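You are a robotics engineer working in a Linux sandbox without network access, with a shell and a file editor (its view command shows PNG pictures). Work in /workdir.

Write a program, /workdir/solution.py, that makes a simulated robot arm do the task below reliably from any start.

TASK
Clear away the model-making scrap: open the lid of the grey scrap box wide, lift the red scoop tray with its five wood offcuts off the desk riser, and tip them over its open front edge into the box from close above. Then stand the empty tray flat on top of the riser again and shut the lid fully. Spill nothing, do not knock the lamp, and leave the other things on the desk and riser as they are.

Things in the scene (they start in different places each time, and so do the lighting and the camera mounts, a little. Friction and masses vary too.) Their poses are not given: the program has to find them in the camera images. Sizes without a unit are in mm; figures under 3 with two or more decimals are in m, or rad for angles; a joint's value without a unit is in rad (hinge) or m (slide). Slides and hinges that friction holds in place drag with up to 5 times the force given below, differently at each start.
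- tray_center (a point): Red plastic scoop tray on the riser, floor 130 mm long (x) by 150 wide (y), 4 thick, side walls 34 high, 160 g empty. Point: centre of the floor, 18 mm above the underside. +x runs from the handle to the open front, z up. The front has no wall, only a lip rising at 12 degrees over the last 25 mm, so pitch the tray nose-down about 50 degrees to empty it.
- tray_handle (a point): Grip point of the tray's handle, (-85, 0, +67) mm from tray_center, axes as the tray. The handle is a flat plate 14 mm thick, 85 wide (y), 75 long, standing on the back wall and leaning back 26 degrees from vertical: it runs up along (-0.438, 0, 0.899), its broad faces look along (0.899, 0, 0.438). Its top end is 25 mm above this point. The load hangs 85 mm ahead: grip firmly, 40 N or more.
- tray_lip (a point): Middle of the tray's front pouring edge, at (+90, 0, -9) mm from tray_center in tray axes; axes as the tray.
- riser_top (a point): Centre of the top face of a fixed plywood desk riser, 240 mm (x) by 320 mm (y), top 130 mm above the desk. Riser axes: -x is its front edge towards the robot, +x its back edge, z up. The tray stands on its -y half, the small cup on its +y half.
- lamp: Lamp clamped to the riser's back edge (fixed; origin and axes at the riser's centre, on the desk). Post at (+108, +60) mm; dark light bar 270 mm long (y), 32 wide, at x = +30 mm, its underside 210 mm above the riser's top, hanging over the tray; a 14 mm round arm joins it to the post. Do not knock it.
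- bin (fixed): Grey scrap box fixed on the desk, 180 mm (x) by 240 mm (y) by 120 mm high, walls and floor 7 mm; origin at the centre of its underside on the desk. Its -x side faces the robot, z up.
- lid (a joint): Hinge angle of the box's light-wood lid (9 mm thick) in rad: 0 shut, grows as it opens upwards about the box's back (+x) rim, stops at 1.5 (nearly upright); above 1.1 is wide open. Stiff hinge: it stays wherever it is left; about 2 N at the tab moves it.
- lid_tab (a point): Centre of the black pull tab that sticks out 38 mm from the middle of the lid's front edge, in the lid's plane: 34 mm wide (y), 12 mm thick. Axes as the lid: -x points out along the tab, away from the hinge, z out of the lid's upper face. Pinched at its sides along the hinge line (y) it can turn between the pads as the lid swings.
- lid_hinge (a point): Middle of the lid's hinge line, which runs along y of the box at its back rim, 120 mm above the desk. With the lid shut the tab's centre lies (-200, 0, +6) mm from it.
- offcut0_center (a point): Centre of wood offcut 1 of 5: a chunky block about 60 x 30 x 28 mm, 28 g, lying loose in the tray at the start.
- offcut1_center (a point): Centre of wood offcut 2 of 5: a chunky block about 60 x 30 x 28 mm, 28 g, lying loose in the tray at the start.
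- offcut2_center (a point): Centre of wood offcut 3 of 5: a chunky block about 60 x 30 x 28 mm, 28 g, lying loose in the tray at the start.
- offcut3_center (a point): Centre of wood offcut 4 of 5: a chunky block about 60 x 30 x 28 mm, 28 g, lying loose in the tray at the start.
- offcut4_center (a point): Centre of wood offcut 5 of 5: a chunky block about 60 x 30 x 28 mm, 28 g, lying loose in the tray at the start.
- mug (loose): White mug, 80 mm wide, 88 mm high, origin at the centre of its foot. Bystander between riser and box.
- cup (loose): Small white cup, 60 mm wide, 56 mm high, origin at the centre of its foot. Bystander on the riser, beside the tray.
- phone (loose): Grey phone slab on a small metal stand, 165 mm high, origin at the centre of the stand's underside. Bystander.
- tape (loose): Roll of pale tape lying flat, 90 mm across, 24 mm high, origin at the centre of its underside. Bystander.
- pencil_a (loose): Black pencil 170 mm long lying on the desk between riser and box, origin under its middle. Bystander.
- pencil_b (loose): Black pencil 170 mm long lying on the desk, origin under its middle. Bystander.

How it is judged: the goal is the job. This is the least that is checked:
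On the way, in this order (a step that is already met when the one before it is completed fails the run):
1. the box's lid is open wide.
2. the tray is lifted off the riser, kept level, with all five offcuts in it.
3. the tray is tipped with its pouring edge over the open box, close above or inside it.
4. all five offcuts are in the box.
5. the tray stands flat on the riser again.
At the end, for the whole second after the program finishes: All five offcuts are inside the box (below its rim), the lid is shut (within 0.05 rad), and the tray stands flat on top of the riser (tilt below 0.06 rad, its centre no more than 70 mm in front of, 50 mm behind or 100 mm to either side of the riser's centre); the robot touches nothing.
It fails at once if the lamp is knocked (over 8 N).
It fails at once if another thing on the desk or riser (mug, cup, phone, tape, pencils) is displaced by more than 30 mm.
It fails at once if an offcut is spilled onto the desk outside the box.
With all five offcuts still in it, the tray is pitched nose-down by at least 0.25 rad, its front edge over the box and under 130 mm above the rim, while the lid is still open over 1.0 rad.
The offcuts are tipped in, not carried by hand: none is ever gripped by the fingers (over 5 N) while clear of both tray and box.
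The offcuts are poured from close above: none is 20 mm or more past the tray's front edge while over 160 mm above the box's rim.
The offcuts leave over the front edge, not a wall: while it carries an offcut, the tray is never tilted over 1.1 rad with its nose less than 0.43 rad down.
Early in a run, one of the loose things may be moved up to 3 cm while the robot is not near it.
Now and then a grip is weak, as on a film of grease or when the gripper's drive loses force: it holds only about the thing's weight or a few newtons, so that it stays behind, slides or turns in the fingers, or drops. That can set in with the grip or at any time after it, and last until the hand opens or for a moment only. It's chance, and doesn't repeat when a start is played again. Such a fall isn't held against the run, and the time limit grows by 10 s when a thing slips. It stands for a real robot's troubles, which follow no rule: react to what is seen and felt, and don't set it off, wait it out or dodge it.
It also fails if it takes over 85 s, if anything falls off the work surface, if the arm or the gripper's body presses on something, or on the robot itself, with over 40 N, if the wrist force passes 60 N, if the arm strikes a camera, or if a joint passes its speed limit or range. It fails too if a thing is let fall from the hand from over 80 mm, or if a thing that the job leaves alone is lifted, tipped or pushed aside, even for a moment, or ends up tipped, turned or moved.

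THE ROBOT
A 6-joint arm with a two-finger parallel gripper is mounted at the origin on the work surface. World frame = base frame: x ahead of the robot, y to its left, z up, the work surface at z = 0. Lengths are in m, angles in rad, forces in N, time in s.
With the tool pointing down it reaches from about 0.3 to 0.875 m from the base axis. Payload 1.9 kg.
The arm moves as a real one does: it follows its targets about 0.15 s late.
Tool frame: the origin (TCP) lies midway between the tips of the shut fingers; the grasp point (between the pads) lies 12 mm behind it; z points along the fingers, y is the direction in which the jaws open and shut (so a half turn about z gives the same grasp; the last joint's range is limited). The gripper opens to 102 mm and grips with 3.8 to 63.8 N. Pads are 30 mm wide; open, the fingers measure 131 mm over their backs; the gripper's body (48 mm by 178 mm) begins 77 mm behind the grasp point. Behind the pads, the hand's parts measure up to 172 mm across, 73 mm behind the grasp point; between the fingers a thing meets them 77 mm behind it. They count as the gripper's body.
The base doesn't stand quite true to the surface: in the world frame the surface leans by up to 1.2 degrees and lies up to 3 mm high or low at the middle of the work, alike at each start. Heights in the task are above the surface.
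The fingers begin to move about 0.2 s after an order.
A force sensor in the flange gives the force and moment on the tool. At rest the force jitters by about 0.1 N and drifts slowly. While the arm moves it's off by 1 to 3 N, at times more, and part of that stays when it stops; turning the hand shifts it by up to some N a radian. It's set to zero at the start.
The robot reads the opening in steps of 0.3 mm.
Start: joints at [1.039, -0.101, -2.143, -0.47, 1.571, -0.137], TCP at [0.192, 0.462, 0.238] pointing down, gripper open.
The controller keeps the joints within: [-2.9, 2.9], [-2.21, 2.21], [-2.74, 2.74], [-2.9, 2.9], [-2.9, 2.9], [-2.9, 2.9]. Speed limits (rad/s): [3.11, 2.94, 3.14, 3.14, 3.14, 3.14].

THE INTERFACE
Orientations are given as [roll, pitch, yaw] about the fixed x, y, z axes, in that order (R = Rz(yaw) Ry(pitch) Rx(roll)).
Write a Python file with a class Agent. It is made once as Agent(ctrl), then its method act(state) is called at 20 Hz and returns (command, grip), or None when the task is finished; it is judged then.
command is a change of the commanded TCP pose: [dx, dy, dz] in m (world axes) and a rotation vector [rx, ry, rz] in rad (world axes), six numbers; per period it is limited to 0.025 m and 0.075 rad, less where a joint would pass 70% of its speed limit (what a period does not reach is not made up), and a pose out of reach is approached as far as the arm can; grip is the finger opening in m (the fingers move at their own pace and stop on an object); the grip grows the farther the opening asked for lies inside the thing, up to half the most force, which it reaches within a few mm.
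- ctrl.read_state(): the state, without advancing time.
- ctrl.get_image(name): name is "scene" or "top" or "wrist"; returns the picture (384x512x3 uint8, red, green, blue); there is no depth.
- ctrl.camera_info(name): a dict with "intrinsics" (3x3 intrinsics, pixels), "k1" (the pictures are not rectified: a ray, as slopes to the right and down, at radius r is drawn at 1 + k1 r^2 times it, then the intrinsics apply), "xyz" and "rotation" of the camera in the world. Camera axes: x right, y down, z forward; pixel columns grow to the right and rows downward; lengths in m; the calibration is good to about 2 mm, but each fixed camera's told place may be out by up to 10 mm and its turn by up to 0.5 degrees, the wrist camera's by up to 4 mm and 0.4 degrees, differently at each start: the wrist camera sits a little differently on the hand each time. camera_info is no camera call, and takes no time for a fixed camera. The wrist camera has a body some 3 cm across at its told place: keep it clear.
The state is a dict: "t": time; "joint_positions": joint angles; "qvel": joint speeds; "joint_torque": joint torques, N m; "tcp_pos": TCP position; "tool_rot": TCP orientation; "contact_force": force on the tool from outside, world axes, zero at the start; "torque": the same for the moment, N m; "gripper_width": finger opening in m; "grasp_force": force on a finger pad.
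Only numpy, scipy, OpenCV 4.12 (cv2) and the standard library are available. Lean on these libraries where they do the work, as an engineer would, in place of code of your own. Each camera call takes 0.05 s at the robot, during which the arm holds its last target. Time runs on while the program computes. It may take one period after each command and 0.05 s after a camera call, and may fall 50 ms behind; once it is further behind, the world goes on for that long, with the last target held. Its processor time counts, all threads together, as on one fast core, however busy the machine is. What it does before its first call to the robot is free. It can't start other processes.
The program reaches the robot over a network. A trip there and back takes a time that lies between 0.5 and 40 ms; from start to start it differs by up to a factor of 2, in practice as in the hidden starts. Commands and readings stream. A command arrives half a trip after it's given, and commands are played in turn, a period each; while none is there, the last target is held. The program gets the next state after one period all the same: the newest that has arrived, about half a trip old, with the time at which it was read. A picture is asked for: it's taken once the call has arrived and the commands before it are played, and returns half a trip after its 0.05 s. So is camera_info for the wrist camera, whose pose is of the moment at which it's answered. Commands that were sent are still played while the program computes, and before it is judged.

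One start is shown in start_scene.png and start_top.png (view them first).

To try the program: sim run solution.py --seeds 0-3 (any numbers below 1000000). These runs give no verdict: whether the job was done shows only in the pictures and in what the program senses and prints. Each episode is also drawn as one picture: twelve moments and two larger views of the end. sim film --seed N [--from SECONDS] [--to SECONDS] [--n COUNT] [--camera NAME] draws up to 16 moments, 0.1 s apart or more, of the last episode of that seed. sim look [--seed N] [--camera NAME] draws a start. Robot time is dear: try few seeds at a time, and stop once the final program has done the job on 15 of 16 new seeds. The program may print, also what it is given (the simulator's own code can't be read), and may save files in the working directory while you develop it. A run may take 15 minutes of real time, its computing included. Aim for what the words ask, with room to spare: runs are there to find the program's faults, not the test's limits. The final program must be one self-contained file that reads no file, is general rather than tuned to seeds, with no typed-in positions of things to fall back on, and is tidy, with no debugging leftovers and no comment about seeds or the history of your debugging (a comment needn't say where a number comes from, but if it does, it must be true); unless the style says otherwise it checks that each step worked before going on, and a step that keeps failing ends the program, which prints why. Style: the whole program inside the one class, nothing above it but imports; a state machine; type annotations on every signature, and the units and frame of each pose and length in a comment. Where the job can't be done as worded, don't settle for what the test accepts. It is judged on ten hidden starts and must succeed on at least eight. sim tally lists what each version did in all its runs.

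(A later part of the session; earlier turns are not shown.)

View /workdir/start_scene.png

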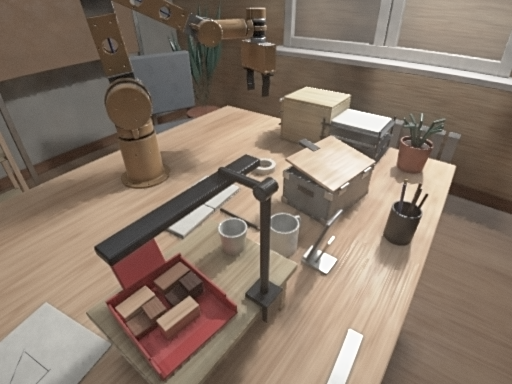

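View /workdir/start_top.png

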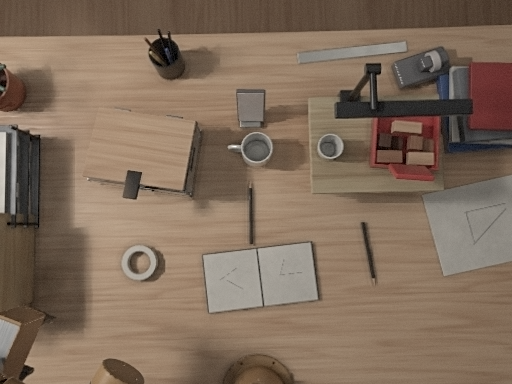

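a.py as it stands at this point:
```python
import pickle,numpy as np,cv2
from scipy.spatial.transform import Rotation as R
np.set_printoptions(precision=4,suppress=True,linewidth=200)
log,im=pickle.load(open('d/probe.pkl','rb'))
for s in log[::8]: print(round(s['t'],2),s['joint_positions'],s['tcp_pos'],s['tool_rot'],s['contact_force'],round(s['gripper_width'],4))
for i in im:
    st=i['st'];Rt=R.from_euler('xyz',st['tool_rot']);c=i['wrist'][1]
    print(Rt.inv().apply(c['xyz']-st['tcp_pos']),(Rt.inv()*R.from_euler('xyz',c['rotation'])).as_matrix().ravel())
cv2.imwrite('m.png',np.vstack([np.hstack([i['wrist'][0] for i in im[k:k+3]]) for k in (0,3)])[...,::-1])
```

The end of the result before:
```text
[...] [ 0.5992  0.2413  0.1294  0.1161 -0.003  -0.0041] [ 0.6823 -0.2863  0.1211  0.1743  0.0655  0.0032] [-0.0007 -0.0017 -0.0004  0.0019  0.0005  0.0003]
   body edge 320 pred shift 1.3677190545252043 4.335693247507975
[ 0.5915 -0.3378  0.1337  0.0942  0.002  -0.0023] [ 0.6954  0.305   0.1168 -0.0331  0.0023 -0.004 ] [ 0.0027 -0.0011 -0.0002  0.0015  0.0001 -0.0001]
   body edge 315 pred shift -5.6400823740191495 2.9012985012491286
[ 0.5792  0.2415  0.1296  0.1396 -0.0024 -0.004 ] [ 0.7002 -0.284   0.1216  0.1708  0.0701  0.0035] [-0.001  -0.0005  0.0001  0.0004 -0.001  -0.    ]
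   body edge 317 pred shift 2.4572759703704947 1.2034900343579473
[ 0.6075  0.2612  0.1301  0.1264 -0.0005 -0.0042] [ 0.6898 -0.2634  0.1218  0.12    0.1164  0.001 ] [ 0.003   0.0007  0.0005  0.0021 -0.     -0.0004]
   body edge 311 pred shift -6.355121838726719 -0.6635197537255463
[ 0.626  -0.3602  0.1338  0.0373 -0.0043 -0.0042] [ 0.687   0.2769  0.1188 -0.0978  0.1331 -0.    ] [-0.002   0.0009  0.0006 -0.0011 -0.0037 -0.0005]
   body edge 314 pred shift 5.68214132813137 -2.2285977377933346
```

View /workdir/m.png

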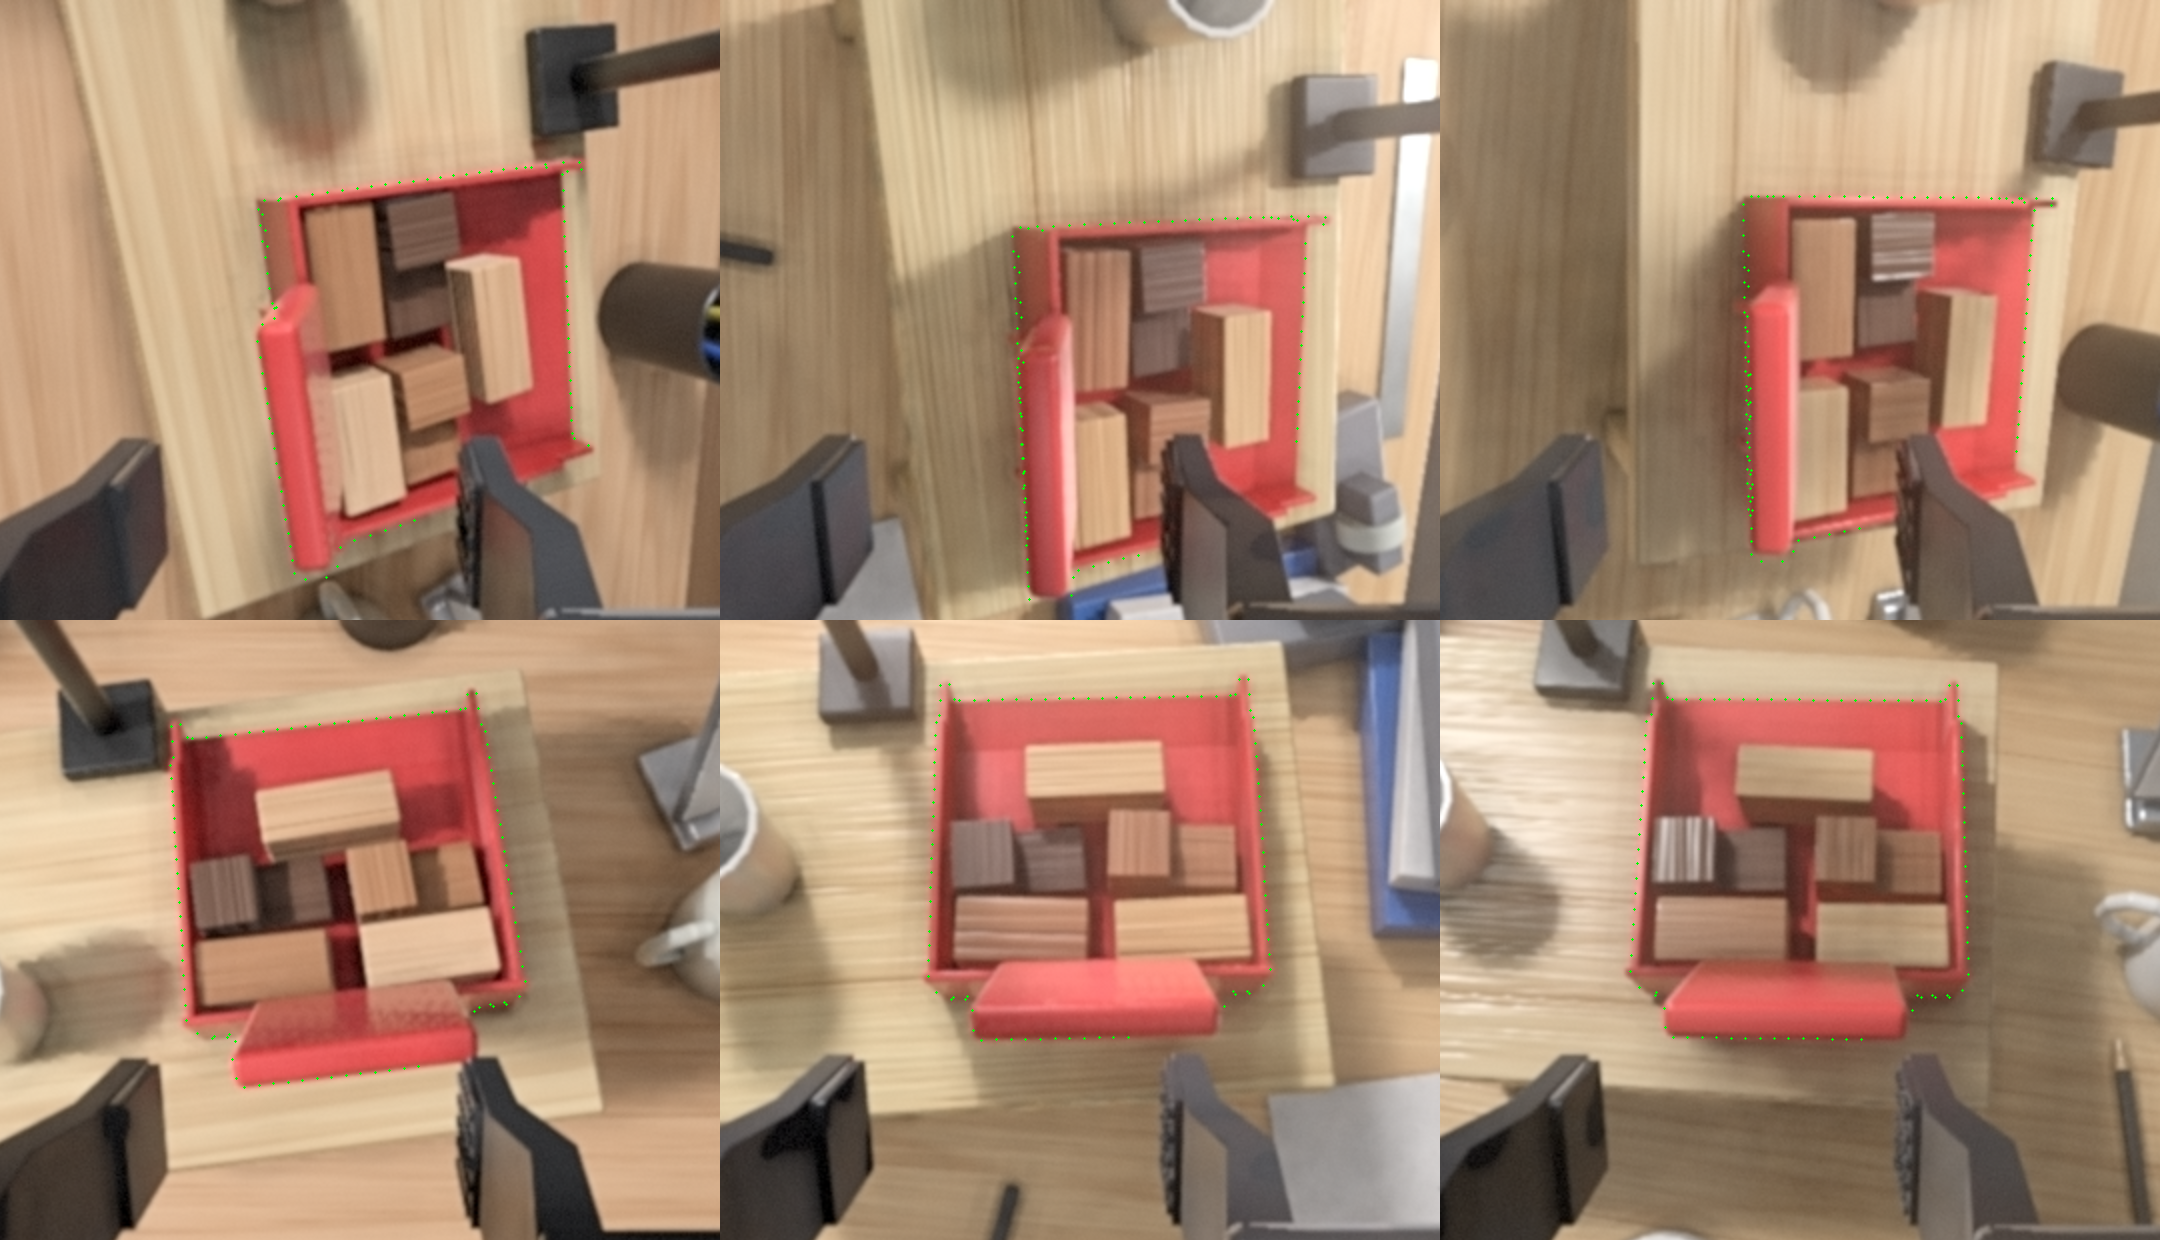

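```bash
cd /workdir; cat > solution.py <<'E'
import itertools
from typing import Any, Callable, Generator, Optional, Sequence

import cv2
import numpy as np
from scipy.ndimage import convolve1d
from scipy.optimize import least_squares
from scipy.spatial.transform import Rotation


class Agent:
    """Opens the scrap box, tips the tray into it, puts the tray back and shuts the box.

    A state machine: each `state_*` method is a generator that yields one command per period
    and returns the name of the next state.

    Units are m, rad, N and s; image lengths are in px. A pose is a 4x4 matrix. Frames:
      world  the robot's base frame; poses are in it unless a comment says otherwise
      tool   origin at the TCP, z along the fingers, y along the jaws' travel
      tray   origin under the centre of the floor, x towards the open front, z up
      hinge  origin at the middle of the hinge line, axes as the box
      lid    the hinge frame turned about y by the lid's angle
    """

    PERIOD = 0.05  # s
    MAX_FAILURES = 4  # of any one step

    RISER_HEIGHT = 0.130  # m above the desk
    HINGE_HEIGHT = 0.120  # m above the desk
    HANDLE = (-0.085, 0.0, 0.085)  # m, tray frame: the handle's grip point
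    HANDLE_LEAN = 0.4536  # rad back from the tray's z
    HANDLE_THICKNESS = 0.014  # m
    HANDLE_DEPTH = 0.024  # m along the handle, by which the TCP passes the grip point
    TAB_WIDTH = 0.034  # m
    TAB_GRIP = (-0.208, 0.0, 0.006)  # m, lid frame: far enough out for the pads to miss the lid
    TAB_TILT = 0.55  # rad, tool's forward lean on the tab
    LID_OPEN = 1.47  # rad, just short of the stop
    CARRY_LIFT = 0.080  # m above the riser's top: clears the cup and the phone

    # Pouring: nose-down pitch (rad), and x and z of the tray's lip (m, hinge frame).
    POUR = ((0.0, -0.100, 0.040), (0.25, -0.105, 0.022), (0.5, -0.112, 0.008),
            (0.75, -0.122, 0.003), (0.96, -0.130, 0.005))
    POUR_STEEP = (1.10, -0.145, 0.020)

    def __init__(self, ctrl: Any) -> None:
        cv2.setNumThreads(1)
        self.ctrl = ctrl
        self.now: dict = {}  # the newest robot state
        self.target = np.eye(4)  # commanded tool pose
        self.opening = 0.070  # m, commanded finger opening
        self.failures: dict[str, int] = {}
        self.mount = np.zeros(6)  # wrist camera's error: shift (m), turn (rad), camera frame
        self.tray = np.eye(4)  # tray pose where it last stood
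        self.home: Optional[np.ndarray] = None  # tray pose at which it is to be put back
        self.hinge = np.eye(4)  # hinge pose
        self.lid_angle = 0.0  # rad
        self.poured = False
        # Tool pose in the tray frame: jaws on the handle's broad faces.
        self.grasp = (self.pose(self.HANDLE) @ self.pointing(self.HANDLE_LEAN, np.pi / 2)
                      @ self.pose((0, 0, self.HANDLE_DEPTH)))
        self.held = self.grasp  # tool pose in the tray frame, as last seen
        self.machine = self.run()

    def act(self, state: dict) -> Optional[tuple[np.ndarray, float]]:
        self.now = state
        return next(self.machine, None)

    def run(self) -> Generator:
        self.target = self.tool()
        name = "survey"
        while name not in ("done", "failed"):
            name = yield from getattr(self, "state_" + name)()
        yield from self.wait(0.2)

    def retry(self, name: str, reason: str) -> str:
        """Counts a failure; gives the state `name`, or "failed" if it keeps happening."""
        self.failures[reason] = self.failures.get(reason, 0) + 1
        if self.failures[reason] >= self.MAX_FAILURES:
            print(f"Giving up at {self.now['t']:.1f} s: {reason}.")
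            return "failed"
        print(f"Trying again at {self.now['t']:.1f} s: {reason}.")
        return name

    # ------------------------------------------------------------------ states

    def state_survey(self) -> Generator:
        """Finds the tray and the box roughly, from the top camera."""
        view = self.take_view("top")
        tray = self.spot_tray(view, self.RISER_HEIGHT)
        hinge = None if tray is None else self.spot_hinge(view, tray)
        if hinge is None:
            yield from self.wait(0.5)
            return self.retry("survey", "the tray or the box is not in the top picture")
        self.tray, self.hinge = tray, hinge
        return "measure_tray"

    def state_measure_tray(self) -> Generator:
        """Looks at the tray twice, a quarter turn apart: gives its pose and the camera's error."""
        views = []
        way = [self.raised(self.target, max(0.0, 0.32 - self.target[2, 3]))]  # m, world z
        for spin in (np.pi / 2, 0.0):
            look = self.tray @ self.pose(self.HANDLE) @ self.pointing(self.HANDLE_LEAN, spin)
            yield from self.go(way + [self.backed(look, 0.10)])
            views.append(self.take_view("wrist"))
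            way = []
        spread = (0.03, 0.03, 0.005, 0.01, 0.01, 0.3)
        tray, mount, quality = self.fit_tray(views, self.tray, spread, (36, 20, 10, 5, 3), True)
        if quality < 0.6:
            self.tray = tray if quality > 0.3 else self.tray
            return self.retry("measure_tray", "the tray's outline does not match")
        self.tray, self.mount = tray, mount
        self.home = tray @ self.pose((-0.025, 0, 0))  # m, tray frame: away from the lamp's clamp
        return "measure_box"

    def state_measure_box(self) -> Generator:
        """Looks at the lid from two distances: gives the hinge's pose and the lid's angle."""
        views, ajar = [], 0.17  # rad, first guess of the lid's angle
        for distance in (0.16, 0.09):  # m, back from the tab along the tool
            yield from self.go([self.backed(self.on_tab(ajar), distance)])
            views.append(self.take_view("wrist"))
        spread = (0.03, 0.03, 0.003, 0.01, 0.001, 0.2, 0.2)
        hinge, angle, _ = self.fit_lid(views, self.hinge, ajar, spread, (36, 16, 6), True)
        hinge, angle, quality = self.fit_lid(views, hinge, angle, spread, (12, 6, 3), False)
        if quality < 0.45:
            return self.retry("measure_box", "the lid's outline does not match")
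        self.hinge, self.lid_angle = hinge, angle
        return "open_lid"

    def state_open_lid(self) -> Generator:
        if (yield from self.pinch_tab()):
            yield from self.swing_lid(self.LID_OPEN, 0.6, 30.0)
        yield from self.leave_tab()
        if not self.see_lid() or self.lid_angle < self.LID_OPEN - 0.08:
            return self.retry("open_lid", "the lid did not open wide")
        yield from self.move([self.before_box(), self.backed(self.tray @ self.grasp, 0.11)])
        return "grip_tray"

    def state_grip_tray(self) -> Generator:
        self.opening = 0.050
        yield from self.go([self.backed(self.tray @ self.grasp, 0.11)])
        spread = (0.01, 0.01, 0.001, 0.003, 0.003, 0.1)
        tray, _, quality = self.fit_tray([self.take_view("wrist")], self.tray, spread, (20, 8, 3))
        if quality < 0.6:
            return self.retry("grip_tray", "the tray is not where it was")
        self.tray = tray
        free = yield from self.go([tray @ self.grasp], 0.12, self.pushed(12.0))
        if not free:
            return self.retry("grip_tray", "the fingers met something on the way to the handle")
        yield from self.set_fingers(0.0)
        if abs(self.now["gripper_width"] - self.HANDLE_THICKNESS) > 0.004:
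            yield from self.set_fingers(0.050)
            return self.retry("grip_tray", "the handle is not between the fingers")
        self.held = self.grasp
        return "lift_tray"

    def state_lift_tray(self) -> Generator:
        yield from self.go([self.tray @ self.pose((-0.006, 0, 0.018)) @ self.held], 0.08)
        self.see_held()
        return "carry_tray"

    def state_carry_tray(self) -> Generator:
        clear = self.home @ self.pose((-0.05, 0, self.CARRY_LIFT))
        start = self.pouring(*self.POUR[0])
        over = self.raised(start, clear[2, 3] - start[2, 3] - 0.02)
        yield from self.move([clear @ self.held], 0.18, self.grip_failing)
        yield from self.go([over @ self.held, start @ self.held], 0.28, self.grip_failing)
        self.see_held()
        return "pour"

    def state_pour(self) -> Generator:
        path = [self.pouring(*step) @ self.held for step in self.POUR]
        yield from self.go(path, 0.09, self.grip_failing)
        yield from self.wait(0.4)
        view = self.see_held()
        self.poured = self.tray_empty(view, self.tool() @ np.linalg.inv(self.held))
        return "return_tray"

    def state_return_tray(self) -> Generator:
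        clear = self.home @ self.pose((-0.05, 0, self.CARRY_LIFT))
        path = [self.pouring(0.7, -0.125, 0.04), self.pouring(0.35, -0.11, 0.06),
                self.pouring(0.0, -0.10, 0.09), clear]
        yield from self.move([tray @ self.held for tray in path], 0.28, self.grip_failing)
        yield from self.go([self.raised(self.home, 0.015) @ self.held], 0.18, self.grip_failing)
        self.see_held()
        return "set_down"

    def state_set_down(self) -> Generator:
        yield from self.go([self.raised(self.home, 0.006) @ self.held], 0.05)
        yield from self.move([self.raised(self.home, -0.006) @ self.held], 0.012, self.pushed(4.0))
        yield from self.set_fingers(0.050)
        yield from self.go([self.backed(self.target, 0.11)], 0.2)
        view = self.take_view("wrist")
        spread = (0.01, 0.01, 0.01, 0.1, 0.1, 0.1)
        self.tray, _, quality = self.fit_tray([view], self.home, spread, (20, 8, 3))
        self.poured = self.tray_empty(view, self.tray)
        self.opening = 0.070
        yield from self.go([self.before_box(), self.backed(self.on_tab(self.lid_angle), 0.08)])
        self.see_lid()
        return "shut_lid"

    def state_shut_lid(self) -> Generator:
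        if (yield from self.pinch_tab()) and (yield from self.swing_lid(0.05, 0.6, 30.0)):
            yield from self.swing_lid(-0.03, 0.07, 16.0)
        yield from self.leave_tab()
        if not self.see_lid() or self.lid_angle > 0.035:
            return self.retry("shut_lid", "the lid did not shut")
        return "done"

    # ------------------------------------------------------------------ lid handling

    def on_tab(self, angle: float) -> np.ndarray:
        """Tool pose with the pads on the tab of a lid at `angle`."""
        point = Rotation.from_euler("y", angle).apply(self.TAB_GRIP)  # m, hinge frame
        return (self.hinge @ self.pose(point) @ self.pointing(self.TAB_TILT, 0.0)
                @ self.pose((0, 0, 0.012)))

    def before_box(self) -> np.ndarray:
        """Tool pose above and in front of the box, clear of the lid's sweep and the lamp."""
        return self.hinge @ self.pose((-0.24, 0, 0.25)) @ self.pointing(self.TAB_TILT, 0.0)

    def pinch_tab(self) -> Generator:
        """Grips the tab by its sides; returns whether it is held."""
        grip = self.on_tab(self.lid_angle)
        if not (yield from self.go([self.backed(grip, 0.05), grip], 0.12, self.pushed(12.0))):
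            return False
        yield from self.set_fingers(self.TAB_WIDTH - 0.004)
        return self.now["grasp_force"] > 2.0

    def swing_lid(self, goal: float, rate: float, limit: float) -> Generator:
        """Leads the tab to the angle `goal` at `rate` (rad/s), giving way to forces across its arc.

        Returns False if the tab is lost or resists with more than `limit` (N).
        """
        rest = self.rest_force
        give = np.zeros(3)  # m, world
        ends = np.array([[self.lid_angle], [goal]])
        sense = np.sign(goal - self.lid_angle)
        for angle in self.timed(ends, np.array([abs(goal - self.lid_angle) / rate]))[:, 0]:
            along = self.hinge[:3, :3] @ (np.sin(angle), 0, np.cos(angle))
            force = self.now["contact_force"] - rest
            if -sense * force @ along > limit or self.now["grasp_force"] < 0.5:
                return False
            across = force - (force @ along) * along
            give += 2e-5 * across * max(0.0, 1 - 4.0 / (np.linalg.norm(across) + 1e-9))
            self.lid_angle = angle
            yield self.step_to(self.pose(give) @ self.on_tab(angle))
        self.hinge = self.pose(give) @ self.hinge
        yield from self.wait(0.2)
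        return True

    def leave_tab(self) -> Generator:
        yield from self.set_fingers(0.070)
        yield from self.go([self.backed(self.target, 0.08)], 0.2)

    def see_lid(self) -> bool:
        """Updates the lid's angle from a wrist picture of the tab; returns whether it was seen."""
        views = [self.take_view("wrist")]
        spread = (0.001, 0.002, 0.001, 0.001, 0.001, 0.005, 0.2)
        for change in (0.0, -0.12, 0.12, -0.25, 0.25, -0.4, 0.4):  # rad
            guess = float(np.clip(self.lid_angle + change, 0.0, 1.5))
            _, angle, quality = self.fit_lid(views, self.hinge, guess, spread, (20, 8, 3), True)
            if quality > 0.6:
                self.lid_angle = angle
                return True
        return False

    # ------------------------------------------------------------------ tray handling

    def pouring(self, pitch: float, x: float, z: float) -> np.ndarray:
        """Tray pose, `pitch` nose-down, with its lip at (x, 0, z) m in the hinge frame."""
        return self.hinge @ self.pose((x, 0, z), (0, pitch, 0)) @ self.pose((-0.090, 0, -0.009))

    def grip_failing(self) -> bool:
        return self.now["gripper_width"] < 0.006

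    def see_held(self) -> dict:
        view = self.take_view("wrist")
        spread = (0.01, 0.01, 0.01, 0.1, 0.1, 0.1)
        tray, _, quality = self.fit_tray([view], self.tool() @ np.linalg.inv(self.held), spread,
                                         (20, 8, 3))
        if quality > 0.6:
            self.held = np.linalg.inv(tray) @ self.tool()
        return view

    # ------------------------------------------------------------------ motion

    def tool(self) -> np.ndarray:
        """Measured tool pose."""
        turn = Rotation.from_euler("xyz", self.now["tool_rot"]).as_rotvec()
        return self.pose(self.now["tcp_pos"], turn)

    def step_to(self, pose: np.ndarray) -> tuple[np.ndarray, float]:
        """The command that makes `pose` the tool's target."""
        command = self.difference(pose, self.target)
        self.target = pose
        return command, self.opening

    def wait(self, seconds: float) -> Generator:
        for _ in range(round(seconds / self.PERIOD)):
            yield self.step_to(self.target)

    def timed(self, points: np.ndarray, seconds: np.ndarray) -> np.ndarray:
        """Samples a polyline, whose legs take `seconds`, once a period, with eased corners."""
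        window = np.hanning(11)[1:-1]
        times = np.r_[0.0, np.cumsum(seconds + 1e-6)] / self.PERIOD
        ticks = np.arange(1 - len(window) // 2, np.ceil(times[-1]) + len(window) // 2 + 1)
        samples = np.stack([np.interp(ticks, times, column) for column in points.T], axis=1)
        return convolve1d(samples, window / window.sum(), axis=0, mode="nearest")

    def move(self, poses: Sequence[np.ndarray], speed: float = 0.32,
             stop: Optional[Callable[[], bool]] = None) -> Generator:
        """Leads the tool through `poses` at `speed` (m/s); returns False if `stop` fired."""
        start = self.target
        points = np.array([self.difference(pose, start) for pose in [start, *poses]])
        legs = np.diff(points, axis=0)
        length, turn = np.linalg.norm(legs[:, :3], axis=1), np.linalg.norm(legs[:, 3:], axis=1)
        # The wrist also undoes the base's swing, about 2.5 rad per m; 1.6 rad/s is within limits.
        for point in self.timed(points, np.maximum(length / speed, (turn + 2.5 * length) / 1.6)):
            if stop is not None and stop():
                return False
            pose = self.pose((0, 0, 0), point[3:]) @ start
            pose[:3, 3] = start[:3, 3] + point[:3]
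            yield self.step_to(pose)
        return True

    def go(self, poses: Sequence[np.ndarray], speed: float = 0.32,
           stop: Optional[Callable[[], bool]] = None) -> Generator:
        """Like `move`, but also lets the arm come to rest and makes up what it fell short by."""
        for way in (poses, poses[-1:]):
            if not (yield from self.move(way, speed, stop)):
                return False
            yield from self.wait(0.15)
            for _ in range(10):
                if np.abs(self.now["qvel"]).max() < 0.015:
                    break
                yield from self.wait(self.PERIOD)
            if stop is not None and stop():
                return False
            self.rest_force = self.now["contact_force"]
            if self.near(self.tool(), self.target, 0.004, 0.015):
                break
            self.target = self.tool()
        return True

    def pushed(self, limit: float) -> Callable[[], bool]:
        """A test of whether the force on the tool has changed by over `limit` (N) from now."""
        rest = self.now["contact_force"]

        def test() -> bool:
            return bool(np.linalg.norm(self.now["contact_force"] - rest) > limit)
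        return test

    def set_fingers(self, opening: float) -> Generator:
        """Orders a finger `opening` (m) and waits until the fingers stand still."""
        self.opening = opening
        yield from self.wait(0.3)
        for _ in range(15):
            before = self.now["gripper_width"]
            yield from self.wait(0.1)
            if abs(self.now["gripper_width"] - before) < 0.0005:
                break

    # ------------------------------------------------------------------ geometry

    @staticmethod
    def pose(shift: Sequence[float], turn: Sequence[float] = (0, 0, 0)) -> np.ndarray:
        """Pose from a position (m) and a rotation vector (rad)."""
        matrix = np.eye(4)
        matrix[:3, :3] = cv2.Rodrigues(np.array(turn, float))[0]
        matrix[:3, 3] = shift
        return matrix

    def pointing(self, lean: float, spin: float) -> np.ndarray:
        """Tool turn: fingers down, their tips swung `lean` towards +x, spun about themselves."""
        turn = Rotation.from_euler("YZX", (-lean, spin, np.pi))
        return self.pose((0, 0, 0), turn.as_rotvec())

    def raised(self, pose: np.ndarray, height: float) -> np.ndarray:
        """`pose` moved `height` (m) along the world's z."""
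        return self.pose((0, 0, height)) @ pose

    def backed(self, pose: np.ndarray, distance: float) -> np.ndarray:
        """Tool `pose` drawn back by `distance` (m) along its own z."""
        return pose @ self.pose((0, 0, -distance))

    @staticmethod
    def difference(to: np.ndarray, start: np.ndarray) -> np.ndarray:
        """Shift (m) and rotation vector (rad) from one pose to another, in their parent frame."""
        turn = Rotation.from_matrix(to[:3, :3] @ start[:3, :3].T).as_rotvec()
        return np.r_[to[:3, 3] - start[:3, 3], turn]

    def near(self, a: np.ndarray, b: np.ndarray, distance: float, angle: float) -> bool:
        """Whether two poses lie within `distance` (m) and `angle` (rad) of each other."""
        gap = self.difference(a, b)
        return bool(np.linalg.norm(gap[:3]) < distance and np.linalg.norm(gap[3:]) < angle)

    @staticmethod
    def placed(pose: np.ndarray, points: np.ndarray) -> np.ndarray:
        """`points` (m, in the frame of `pose`) in that pose's parent frame."""
        return points @ pose[:3, :3].T + pose[:3, 3]

    @staticmethod
    def block(x: Sequence[float], y: Sequence[float], z: Sequence[float]) -> np.ndarray:
        """Corners of a block with the given extents (m)."""
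        return np.array(list(itertools.product(x, y, z)), float)

    def tray_blocks(self) -> np.ndarray:
        """Handle, back wall, floor, side walls and the lip's cheeks (m, tray frame)."""
        handle = self.block((-0.007, 0.007), (-0.0425, 0.0425), (-0.050, 0.025))
        blocks = [self.placed(self.pose(self.HANDLE, (0, -self.HANDLE_LEAN, 0)), handle),
                  self.block((-0.065, -0.061), (-0.075, 0.075), (0, 0.034)),
                  self.block((-0.065, 0.090), (-0.073, 0.073), (0.006, 0.009))]
        for side in (np.array([0.071, 0.075]), np.array([-0.075, -0.071])):
            blocks += [self.block((-0.065, 0.065), side, (0, 0.034)),
                       self.block((0.065, 0.090), side, (0.004, 0.028))]
        return np.array(blocks)

    def lid_blocks(self) -> np.ndarray:
        """The tab with its strap on top of the lid, and the board (m, lid frame)."""
        return np.array([self.block((-0.219, -0.154), (-0.017, 0.017), (0, 0.012)),
                         self.block((-0.181, 0), (-0.120, 0.120), (0, 0.009))])

    # ------------------------------------------------------------------ vision

    def take_view(self, name: str) -> dict:
        """A picture with its camera's model and a mask of the pixels that cannot be used."""
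        image = cv2.GaussianBlur(self.ctrl.get_image(name).astype(np.float32), (0, 0), 0.6)
        info = self.ctrl.camera_info(name)
        camera = self.pose(info["xyz"], Rotation.from_euler("xyz", info["rotation"]).as_rotvec())
        red, green, blue = cv2.split(image)
        hidden = np.ones(red.shape, np.uint8)
        hidden[4:-4, 4:-4] = 0
        view = {"camera": camera, "intrinsics": np.asarray(info["intrinsics"]), "k1": info["k1"],
                "image": image, "hidden": hidden, "red": (red - 2 * green + blue) / (red + 20),
                "dark": -np.log(np.maximum(2 * red - blue, 0) + 40)}
        if name == "wrist":
            view["camera"] = camera @ self.pose(self.mount[:3], self.mount[3:])
            hidden[304:] = 1  # rows filled by the gripper's body
            half = self.now["gripper_width"] / 2
            finger = np.vstack([  # m, tool frame
                self.block((-0.018, 0.018), (half - 0.004, half + 0.013), (0.003,)),
                self.block((-0.018, 0.018), (half - 0.004, half + 0.032), (-0.045, -0.080))])
            for side in (1, -1):
                pixels = self.project(view, self.placed(self.tool(), finger * (1, side, 1)))
                self.paint(hidden, pixels)
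        return view

    @staticmethod
    def project(view: dict, points: np.ndarray) -> np.ndarray:
        """Pixels (column, row) of `points` (m, world)."""
        local = (points - view["camera"][:3, 3]) @ view["camera"][:3, :3]
        slope = local[..., :2] / np.maximum(local[..., 2:], 0.01)
        slope = slope * (1 + view["k1"] * np.minimum((slope ** 2).sum(-1, keepdims=True), 2))
        return slope * np.diag(view["intrinsics"])[:2] + view["intrinsics"][:2, 2]

    @staticmethod
    def sample(image: np.ndarray, pixels: np.ndarray) -> np.ndarray:
        grid = pixels.reshape(len(pixels), -1, 2).astype(np.float32)
        values = cv2.remap(image, grid, None, cv2.INTER_LINEAR, borderMode=cv2.BORDER_REPLICATE)
        return values.reshape(pixels.shape[:-1])

    @staticmethod
    def paint(mask: np.ndarray, pixels: np.ndarray, value: int = 1) -> None:
        """Fills the convex hull of `pixels`."""
        cv2.fillConvexPoly(mask, cv2.convexHull(np.round(pixels).astype(np.int32)), value)

    @staticmethod
    def plan_grid(height: float) -> np.ndarray:
        """Points 4 mm apart (m, world) at `height`, over all that the arm reaches ahead of it."""
        x, y = np.mgrid[0.2:0.9:0.004, -0.62:0.62:0.004]
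        return np.dstack([x, y, np.full_like(x, height)])

    @staticmethod
    def patch_mean(plan: np.ndarray, yaw: float, patch: Sequence[float]) -> np.ndarray:
        """At each cell of a plan view, its mean over (x0, x1, y0, y1) m in axes turned by `yaw`."""
        cells = int(np.hypot(np.abs(patch[:2]).max(), np.abs(patch[2:]).max()) / 0.004) + 1
        u, v = np.mgrid[-cells:cells + 1, -cells:cells + 1] * 0.004
        x, y = np.cos(yaw) * u + np.sin(yaw) * v, np.cos(yaw) * v - np.sin(yaw) * u
        kernel = (x >= patch[0]) & (x <= patch[1]) & (y >= patch[2]) & (y <= patch[3])
        return cv2.filter2D(plan, -1, (kernel / kernel.sum()).astype(np.float32))

    def spot_tray(self, view: dict, height: float) -> Optional[np.ndarray]:
        """Rough pose of a tray standing at `height` (m): red walls with nothing red around them."""
        grid = self.plan_grid(height + 0.035)
        red = self.sample(view["red"], self.project(view, grid))
        red = np.clip((red - np.median(red)) / 0.3, 0, 1)
        red[np.linalg.norm(grid[..., :2], axis=-1) > 0.88] = 0
        # Patches in m, tray frame.
        walls = ((-0.06, 0.03, 0.069, 0.079), (-0.06, 0.03, -0.079, -0.069),
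                 (-0.07, -0.062, -0.075, 0.075), (-0.085, -0.06, -0.02, 0.02))
        around = ((-0.06, 0.03, 0.09, 0.105), (-0.06, 0.03, -0.105, -0.09),
                  (-0.125, -0.105, -0.06, 0.06))
        best, found = 0.7, None
        for yaw in np.linspace(-0.4, 0.4, 9):
            on = np.array([self.patch_mean(red, yaw, patch) for patch in walls])
            off = np.array([self.patch_mean(red, yaw, patch) for patch in around])
            score = on.min(0) + on.mean(0) - off.max(0) - off.mean(0)
            if score.max() > best:
                x, y, _ = grid.reshape(-1, 3)[score.argmax()]
                best, found = score.max(), self.pose((x, y, height), (0, 0, yaw))
        if found is None:
            return None
        return self.fit_tray([view], found, (0.01, 0.01, 1e-4, 1e-3, 1e-3, 0.2), (6, 4, 3))[0]

    def spot_hinge(self, view: dict, tray: np.ndarray) -> Optional[np.ndarray]:
        """Rough hinge pose: from a dark tab at the edge of an evenly light, nearly shut lid."""
        grid = self.plan_grid(self.HINGE_HEIGHT + 0.04)
        dark = self.sample(view["dark"], self.project(view, grid))
        allowed = ((np.linalg.norm(grid - tray[:3, 3], axis=-1) > 0.28)
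                   & (np.linalg.norm(grid[..., :2], axis=-1) < 0.78))
        # Patches in m from the tab's centre, box axes.
        tab = ((-0.014, 0.011, -0.012, 0.012), (0.011, 0.036, -0.012, 0.012))
        wood = ((0.052, 0.17, -0.1, 0.1), (0.024, 0.05, 0.025, 0.07), (0.024, 0.05, -0.07, -0.025))
        beyond = (-0.045, -0.026, -0.015, 0.015)
        best, found = 0.3, None
        for yaw in np.linspace(-0.4, 0.4, 9):
            on = np.min([self.patch_mean(dark, yaw, patch) for patch in tab], axis=0)
            off = np.array([self.patch_mean(dark, yaw, patch) for patch in wood])
            uneven = np.sqrt(np.maximum(self.patch_mean(dark ** 2, yaw, wood[0]) - off[0] ** 2, 0))
            end = np.minimum(on - self.patch_mean(dark, yaw, beyond), 0.5)
            score = (on - off.max(0) - 3 * uneven + 0.3 * end) * allowed
            if score.max() > best:
                x, y, _ = grid.reshape(-1, 3)[score.argmax()]
                best = score.max()
                found = self.pose((x, y, self.HINGE_HEIGHT), (0, 0, yaw)) @ self.pose((0.2, 0, 0))
        return found

    def find_edges(self, view: dict, feature: str, blocks: np.ndarray, pose: np.ndarray,
                   reach: int) -> tuple[np.ndarray, np.ndarray, np.ndarray, np.ndarray]:
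        """Searches `reach` px to either side of the outline of `blocks` (m, frame of `pose`).

        Returns the outline's points (m, frame of `pose`), its normals in the picture, the pixels
        at which `feature` steps, and a weight for each.
        """
        corners = self.project(view, self.placed(pose, blocks))
        rows = []
        for index, pixels in enumerate(corners):
            # The tray's blocks merge into one red shape; on the lid the tab lies over the board.
            covered = view["hidden"].copy()
            for other in range(len(blocks) if feature == "red" else index):
                if other != index:
                    self.paint(covered, corners[other])
            hull = cv2.convexHull(pixels.astype(np.float32), returnPoints=False)[:, 0]
            for a, b in zip(hull, np.roll(hull, -1)):
                side = pixels[b] - pixels[a]
                count = min(int(np.linalg.norm(side) / 7), 100)
                if count:
                    share = (np.arange(count)[:, None] + 0.5) / count
                    normal = np.array([side[1], -side[0]]) / np.linalg.norm(side)
                    seen = self.sample(covered, pixels[a] + share * side + 2.5 * normal) == 0
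                    points = blocks[index, a] * (1 - share) + blocks[index, b] * share
                    rows += [(*point, *normal, index) for point in points[seen]]
        if not rows:
            return np.zeros((0, 3)), np.zeros((0, 2)), np.zeros((0, 2)), np.zeros(0)
        points, normals, owner = np.split(np.array(rows), (3, 5), axis=1)
        pixels = self.project(view, self.placed(pose, points))
        offsets = np.arange(-reach - 1, reach + 1.1, 0.5)
        strips = (pixels[:, None, None] + offsets[:, None, None] * normals[:, None, None]
                  + np.arange(-3, 4, 2)[:, None] * (normals[:, ::-1] * (1, -1))[:, None, None])
        values = np.minimum(self.sample(view[feature], strips), 0.45)
        steps, offsets = values[:, :-4] - values[:, 4:], offsets[2:-2]
        if feature == "dark":  # the board may be lighter or darker than what lies behind it
            steps = np.where(owner[..., None] > 0, np.abs(steps), steps)
        steps = steps.mean(2)
        peak = (steps * (1 - 0.4 * (offsets / reach) ** 2)).argmax(1)[:, None]
        strength = np.take_along_axis(steps, peak, 1)
        mass = np.maximum(steps - strength / 2, 0) * (np.abs(offsets - offsets[peak]) <= 1.5) + 1e-9
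        found = pixels + (mass @ offsets / mass.sum(1))[:, None] * normals
        return points, normals, found, np.clip(strength[:, 0] / 0.1, 0, 1)

    def fit(self, views: Sequence[dict], feature: str, blocks: np.ndarray,
            model: Callable[[np.ndarray], tuple[np.ndarray, np.ndarray]],
            spread: Sequence[float], reaches: Sequence[int]) -> tuple[np.ndarray, float]:
        """Fits the outline of `blocks` to the pictures, searching less far (px) in each round.

        `model` turns parameters, expected within `spread` of zero, into the blocks' pose and a
        correction to the camera's. Returns them and the share of the outline that matched.
        """
        scaled, quality = np.zeros(len(spread)), 0.0
        edges: list[tuple] = []

        def corrected(values: np.ndarray) -> tuple[np.ndarray, list[dict]]:
            pose, mount = model(values * spread)
            return pose, [{**view, "camera": view["camera"] @ mount} for view in views]

        def misfit(values: np.ndarray) -> np.ndarray:
            pose, cameras = corrected(values)
            gaps = [weights * ((self.project(view, self.placed(pose, points)) - found)
                               * normals).sum(1)
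                    for view, (points, normals, found, weights) in zip(cameras, edges)]
            return np.concatenate([*gaps, values])

        for reach in reaches:
            guess, seen = corrected(scaled)
            edges = [self.find_edges(view, feature, blocks, guess, reach) for view in seen]
            weight = np.concatenate([edge[3] for edge in edges])
            if len(weight) < 10:
                return scaled * spread, 0.0
            result = least_squares(misfit, scaled, loss="cauchy" if reach < 9 else "soft_l1",
                                   f_scale=max(reach / 6, 0.7), max_nfev=12, ftol=1e-4)
            scaled = result.x
            quality = np.mean((np.abs(result.fun[:len(weight)]) < 1.5 * weight) & (weight > 0.25))
        return scaled * spread, float(quality)

    def fit_tray(self, views: Sequence[dict], guess: np.ndarray, spread: Sequence[float],
                 reaches: Sequence[int], calibrate: bool = False
                 ) -> tuple[np.ndarray, np.ndarray, float]:
        """Returns the tray's pose, the wrist camera's error and the quality of the match.

        `spread` is the doubt in `guess`: shift (m) and turn (rad), tray frame.
        """
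        def model(values: np.ndarray) -> tuple[np.ndarray, np.ndarray]:
            mount = self.pose(values[6:9], values[9:]) if calibrate else np.eye(4)
            return guess @ self.pose(values[:3], values[3:6]), mount

        if calibrate:
            spread = (*spread, 0.002, 0.002, 0.001, 0.0015, 0.0015, 0.0015)
        found, quality = self.fit(views, "red", self.tray_blocks(), model, spread, reaches)
        return model(found)[0], self.mount + found[6:] if calibrate else self.mount, quality

    def fit_lid(self, views: Sequence[dict], hinge: np.ndarray, angle: float,
                spread: Sequence[float], reaches: Sequence[int], tab_only: bool
                ) -> tuple[np.ndarray, float, float]:
        """Returns the hinge's pose, the lid's angle and the quality of the match.

        `spread` is the doubt in `hinge` (shift in m, turn in rad, hinge frame) and in `angle`.
        """
        def model(values: np.ndarray) -> tuple[np.ndarray, np.ndarray]:
            swing = self.pose((0, 0, 0), (0, angle + values[6], 0))
            return hinge @ self.pose(values[:3], values[3:6]) @ swing, np.eye(4)

        blocks = self.lid_blocks()[:1 if tab_only else 2]
        if (np.linalg.inv(model(np.zeros(7))[0]) @ views[0]["camera"])[2, 3] < 0:
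            blocks[0, :, 0] = np.minimum(blocks[0, :, 0], -0.181)  # the board hides the strap
        found, quality = self.fit(views, "dark", blocks, model, spread, reaches)
        return hinge @ self.pose(found[:3], found[3:6]), angle + found[6], quality

    def tray_empty(self, view: dict, tray: np.ndarray) -> bool:
        """Whether the floor of the tray at pose `tray` shows no patch of wood."""
        floor = np.zeros_like(view["hidden"])
        inside = self.block((-0.058, 0.084), (-0.066, 0.066), (0.006,))  # m, tray frame
        self.paint(floor, self.project(view, self.placed(tray, inside)))
        floor[view["hidden"] > 0] = 0
        red, green, blue = cv2.split(view["image"])
        glare = (red > 170) & (blue > 0.95 * green)
        wood = floor * ((view["red"] < 0.2) & ~glare)
        wood = cv2.morphologyEx(wood, cv2.MORPH_OPEN, np.ones((9, 9), np.uint8))
        return bool(wood.sum() < 0.03 * floor.sum())
E
cat > wrap.txt <<'E'


import pickle as _pk, time as _tm
_Base=Agent
np.set_printoptions(precision=4,suppress=True,linewidth=200)
class _C:
    def __init__(s,c,a): s.c=c;s.a=a
    def get_image(s,n):
        i=s.c.get_image(n);s.a.ims.append([n,i,dict(s.a.now),s.a.mount.copy()]);return i
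    def camera_info(s,n):
        i=s.c.camera_info(n);s.a.ims[-1].append(i);return i
    def read_state(s): return s.c.read_state()
def _v(T): return np.r_[T[:3,3],Rotation.from_matrix(T[:3,:3]).as_rotvec()]
class Agent(_Base):
    def __init__(s,c):
        s.ims=[];s.log=[];s.ev=[];s.name='';super().__init__(_C(c,s));s.id='%08d'%(_tm.time()*100%1e8);print('ID',s.id)
        for n in dir(_Base):
            if n.startswith('state_'):
                def w(n=n):
                    s.name=n[6:];s.say('>',n);return (yield from getattr(_Base,n)(s))
                setattr(s,n,w)
        s.f=open(f'/workdir/d/r{s.id}.pkl','wb')
    def say(s,*a): s.ev.append('%.2f '%s.now['t']+' '.join(map(str,a)))
    def fit_tray(s,*a,**k):
        r=super().fit_tray(*a,**k);s.say('  tray im',s.n_im(),_v(r[0]),'q %.2f'%r[2],'inhand',_v(s.grasp@np.linalg.inv(s.tool())@r[0]) if s.opening==0 else r[1]);return r
    def n_im(s): return getattr(s,'cnt',0)+len(s.ims)-1
    def fit_lid(s,*a,**k):
        r=super().fit_lid(*a,**k);s.say('  lid im',s.n_im(),_v(r[0]),'ang %.3f q %.2f'%r[1:]);return r
    def tray_empty(s,*a):
        r=super().tray_empty(*a);s.say('  empty',r);return r
    def act(s,st):
        r=super().act(st)
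        _pk.dump((dict(st,name=s.name,target=s.target,opening=s.opening,ang=s.lid_angle),s.ims,s.ev),s.f);s.f.flush()
        s.cnt=s.n_im()+1;s.ims=[];s.ev=[]
        return r
E
cat > dev.sh <<'E'
cat solution.py wrap.txt > dev.py; sim run dev.py --seeds $1
E
cat > lg.py <<'E'
import pickle,sys,numpy as np,cv2
np.set_printoptions(precision=3,suppress=True,linewidth=200)
def load(i):
    f=open(f'd/r{i}.pkl','rb');L=[];I=[];E=[]
    while 1:
        try: a,b,c=pickle.load(f)
        except Exception: break
        L.append(a);I+=b;E+=c
    return L,I,E
if __name__=='__main__':
    L,I,E=load(sys.argv[1])
    if len(sys.argv)==2:
        print('\n'.join(E));ims=[cv2.putText(i[1][...,::-1].copy(),'%d %.1f'%(k,i[2]['t']),(5,370),0,.8,(255,255,255),2) for k,i in enumerate(I)]
        ims+=[ims[0]*0]*(-len(ims)%4);cv2.imwrite('m.png',np.vstack([np.hstack(ims[k:k+4]) for k in range(0,len(ims),4)]))
    else:
        a,b,n=map(float,sys.argv[2:5])
        for s in [s for s in L if a<=s['t']<=b][::int(n)]: print('%.2f'%s['t'],s['name'],s['tcp_pos'],'err',((s['target'][:3,3]-s['tcp_pos'])*1e3).round(1),'F',s['contact_force'].round(1),'M',s['torque'].round(2),'w %.1f g %.1f a %.2f'%(s['gripper_width']*1e3,s['grasp_force'],s['ang']))
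E
time sh dev.sh 0
```

```text
seed 0: ran (49.09 s, 0.44 s of it while the program computed)
  peaks (forces smoothed over 0.04 s; joint_speed as a share of its limit): {'wrist_N': 26.64, 'joint_speed': 0.48}
  printed:
    ID 21599775
seed 0 drawn, picture: /workdir/pics/film_7_0.png
1 run

real	0m39.565s
user	0m0.026s
sys	0m0.023s
```

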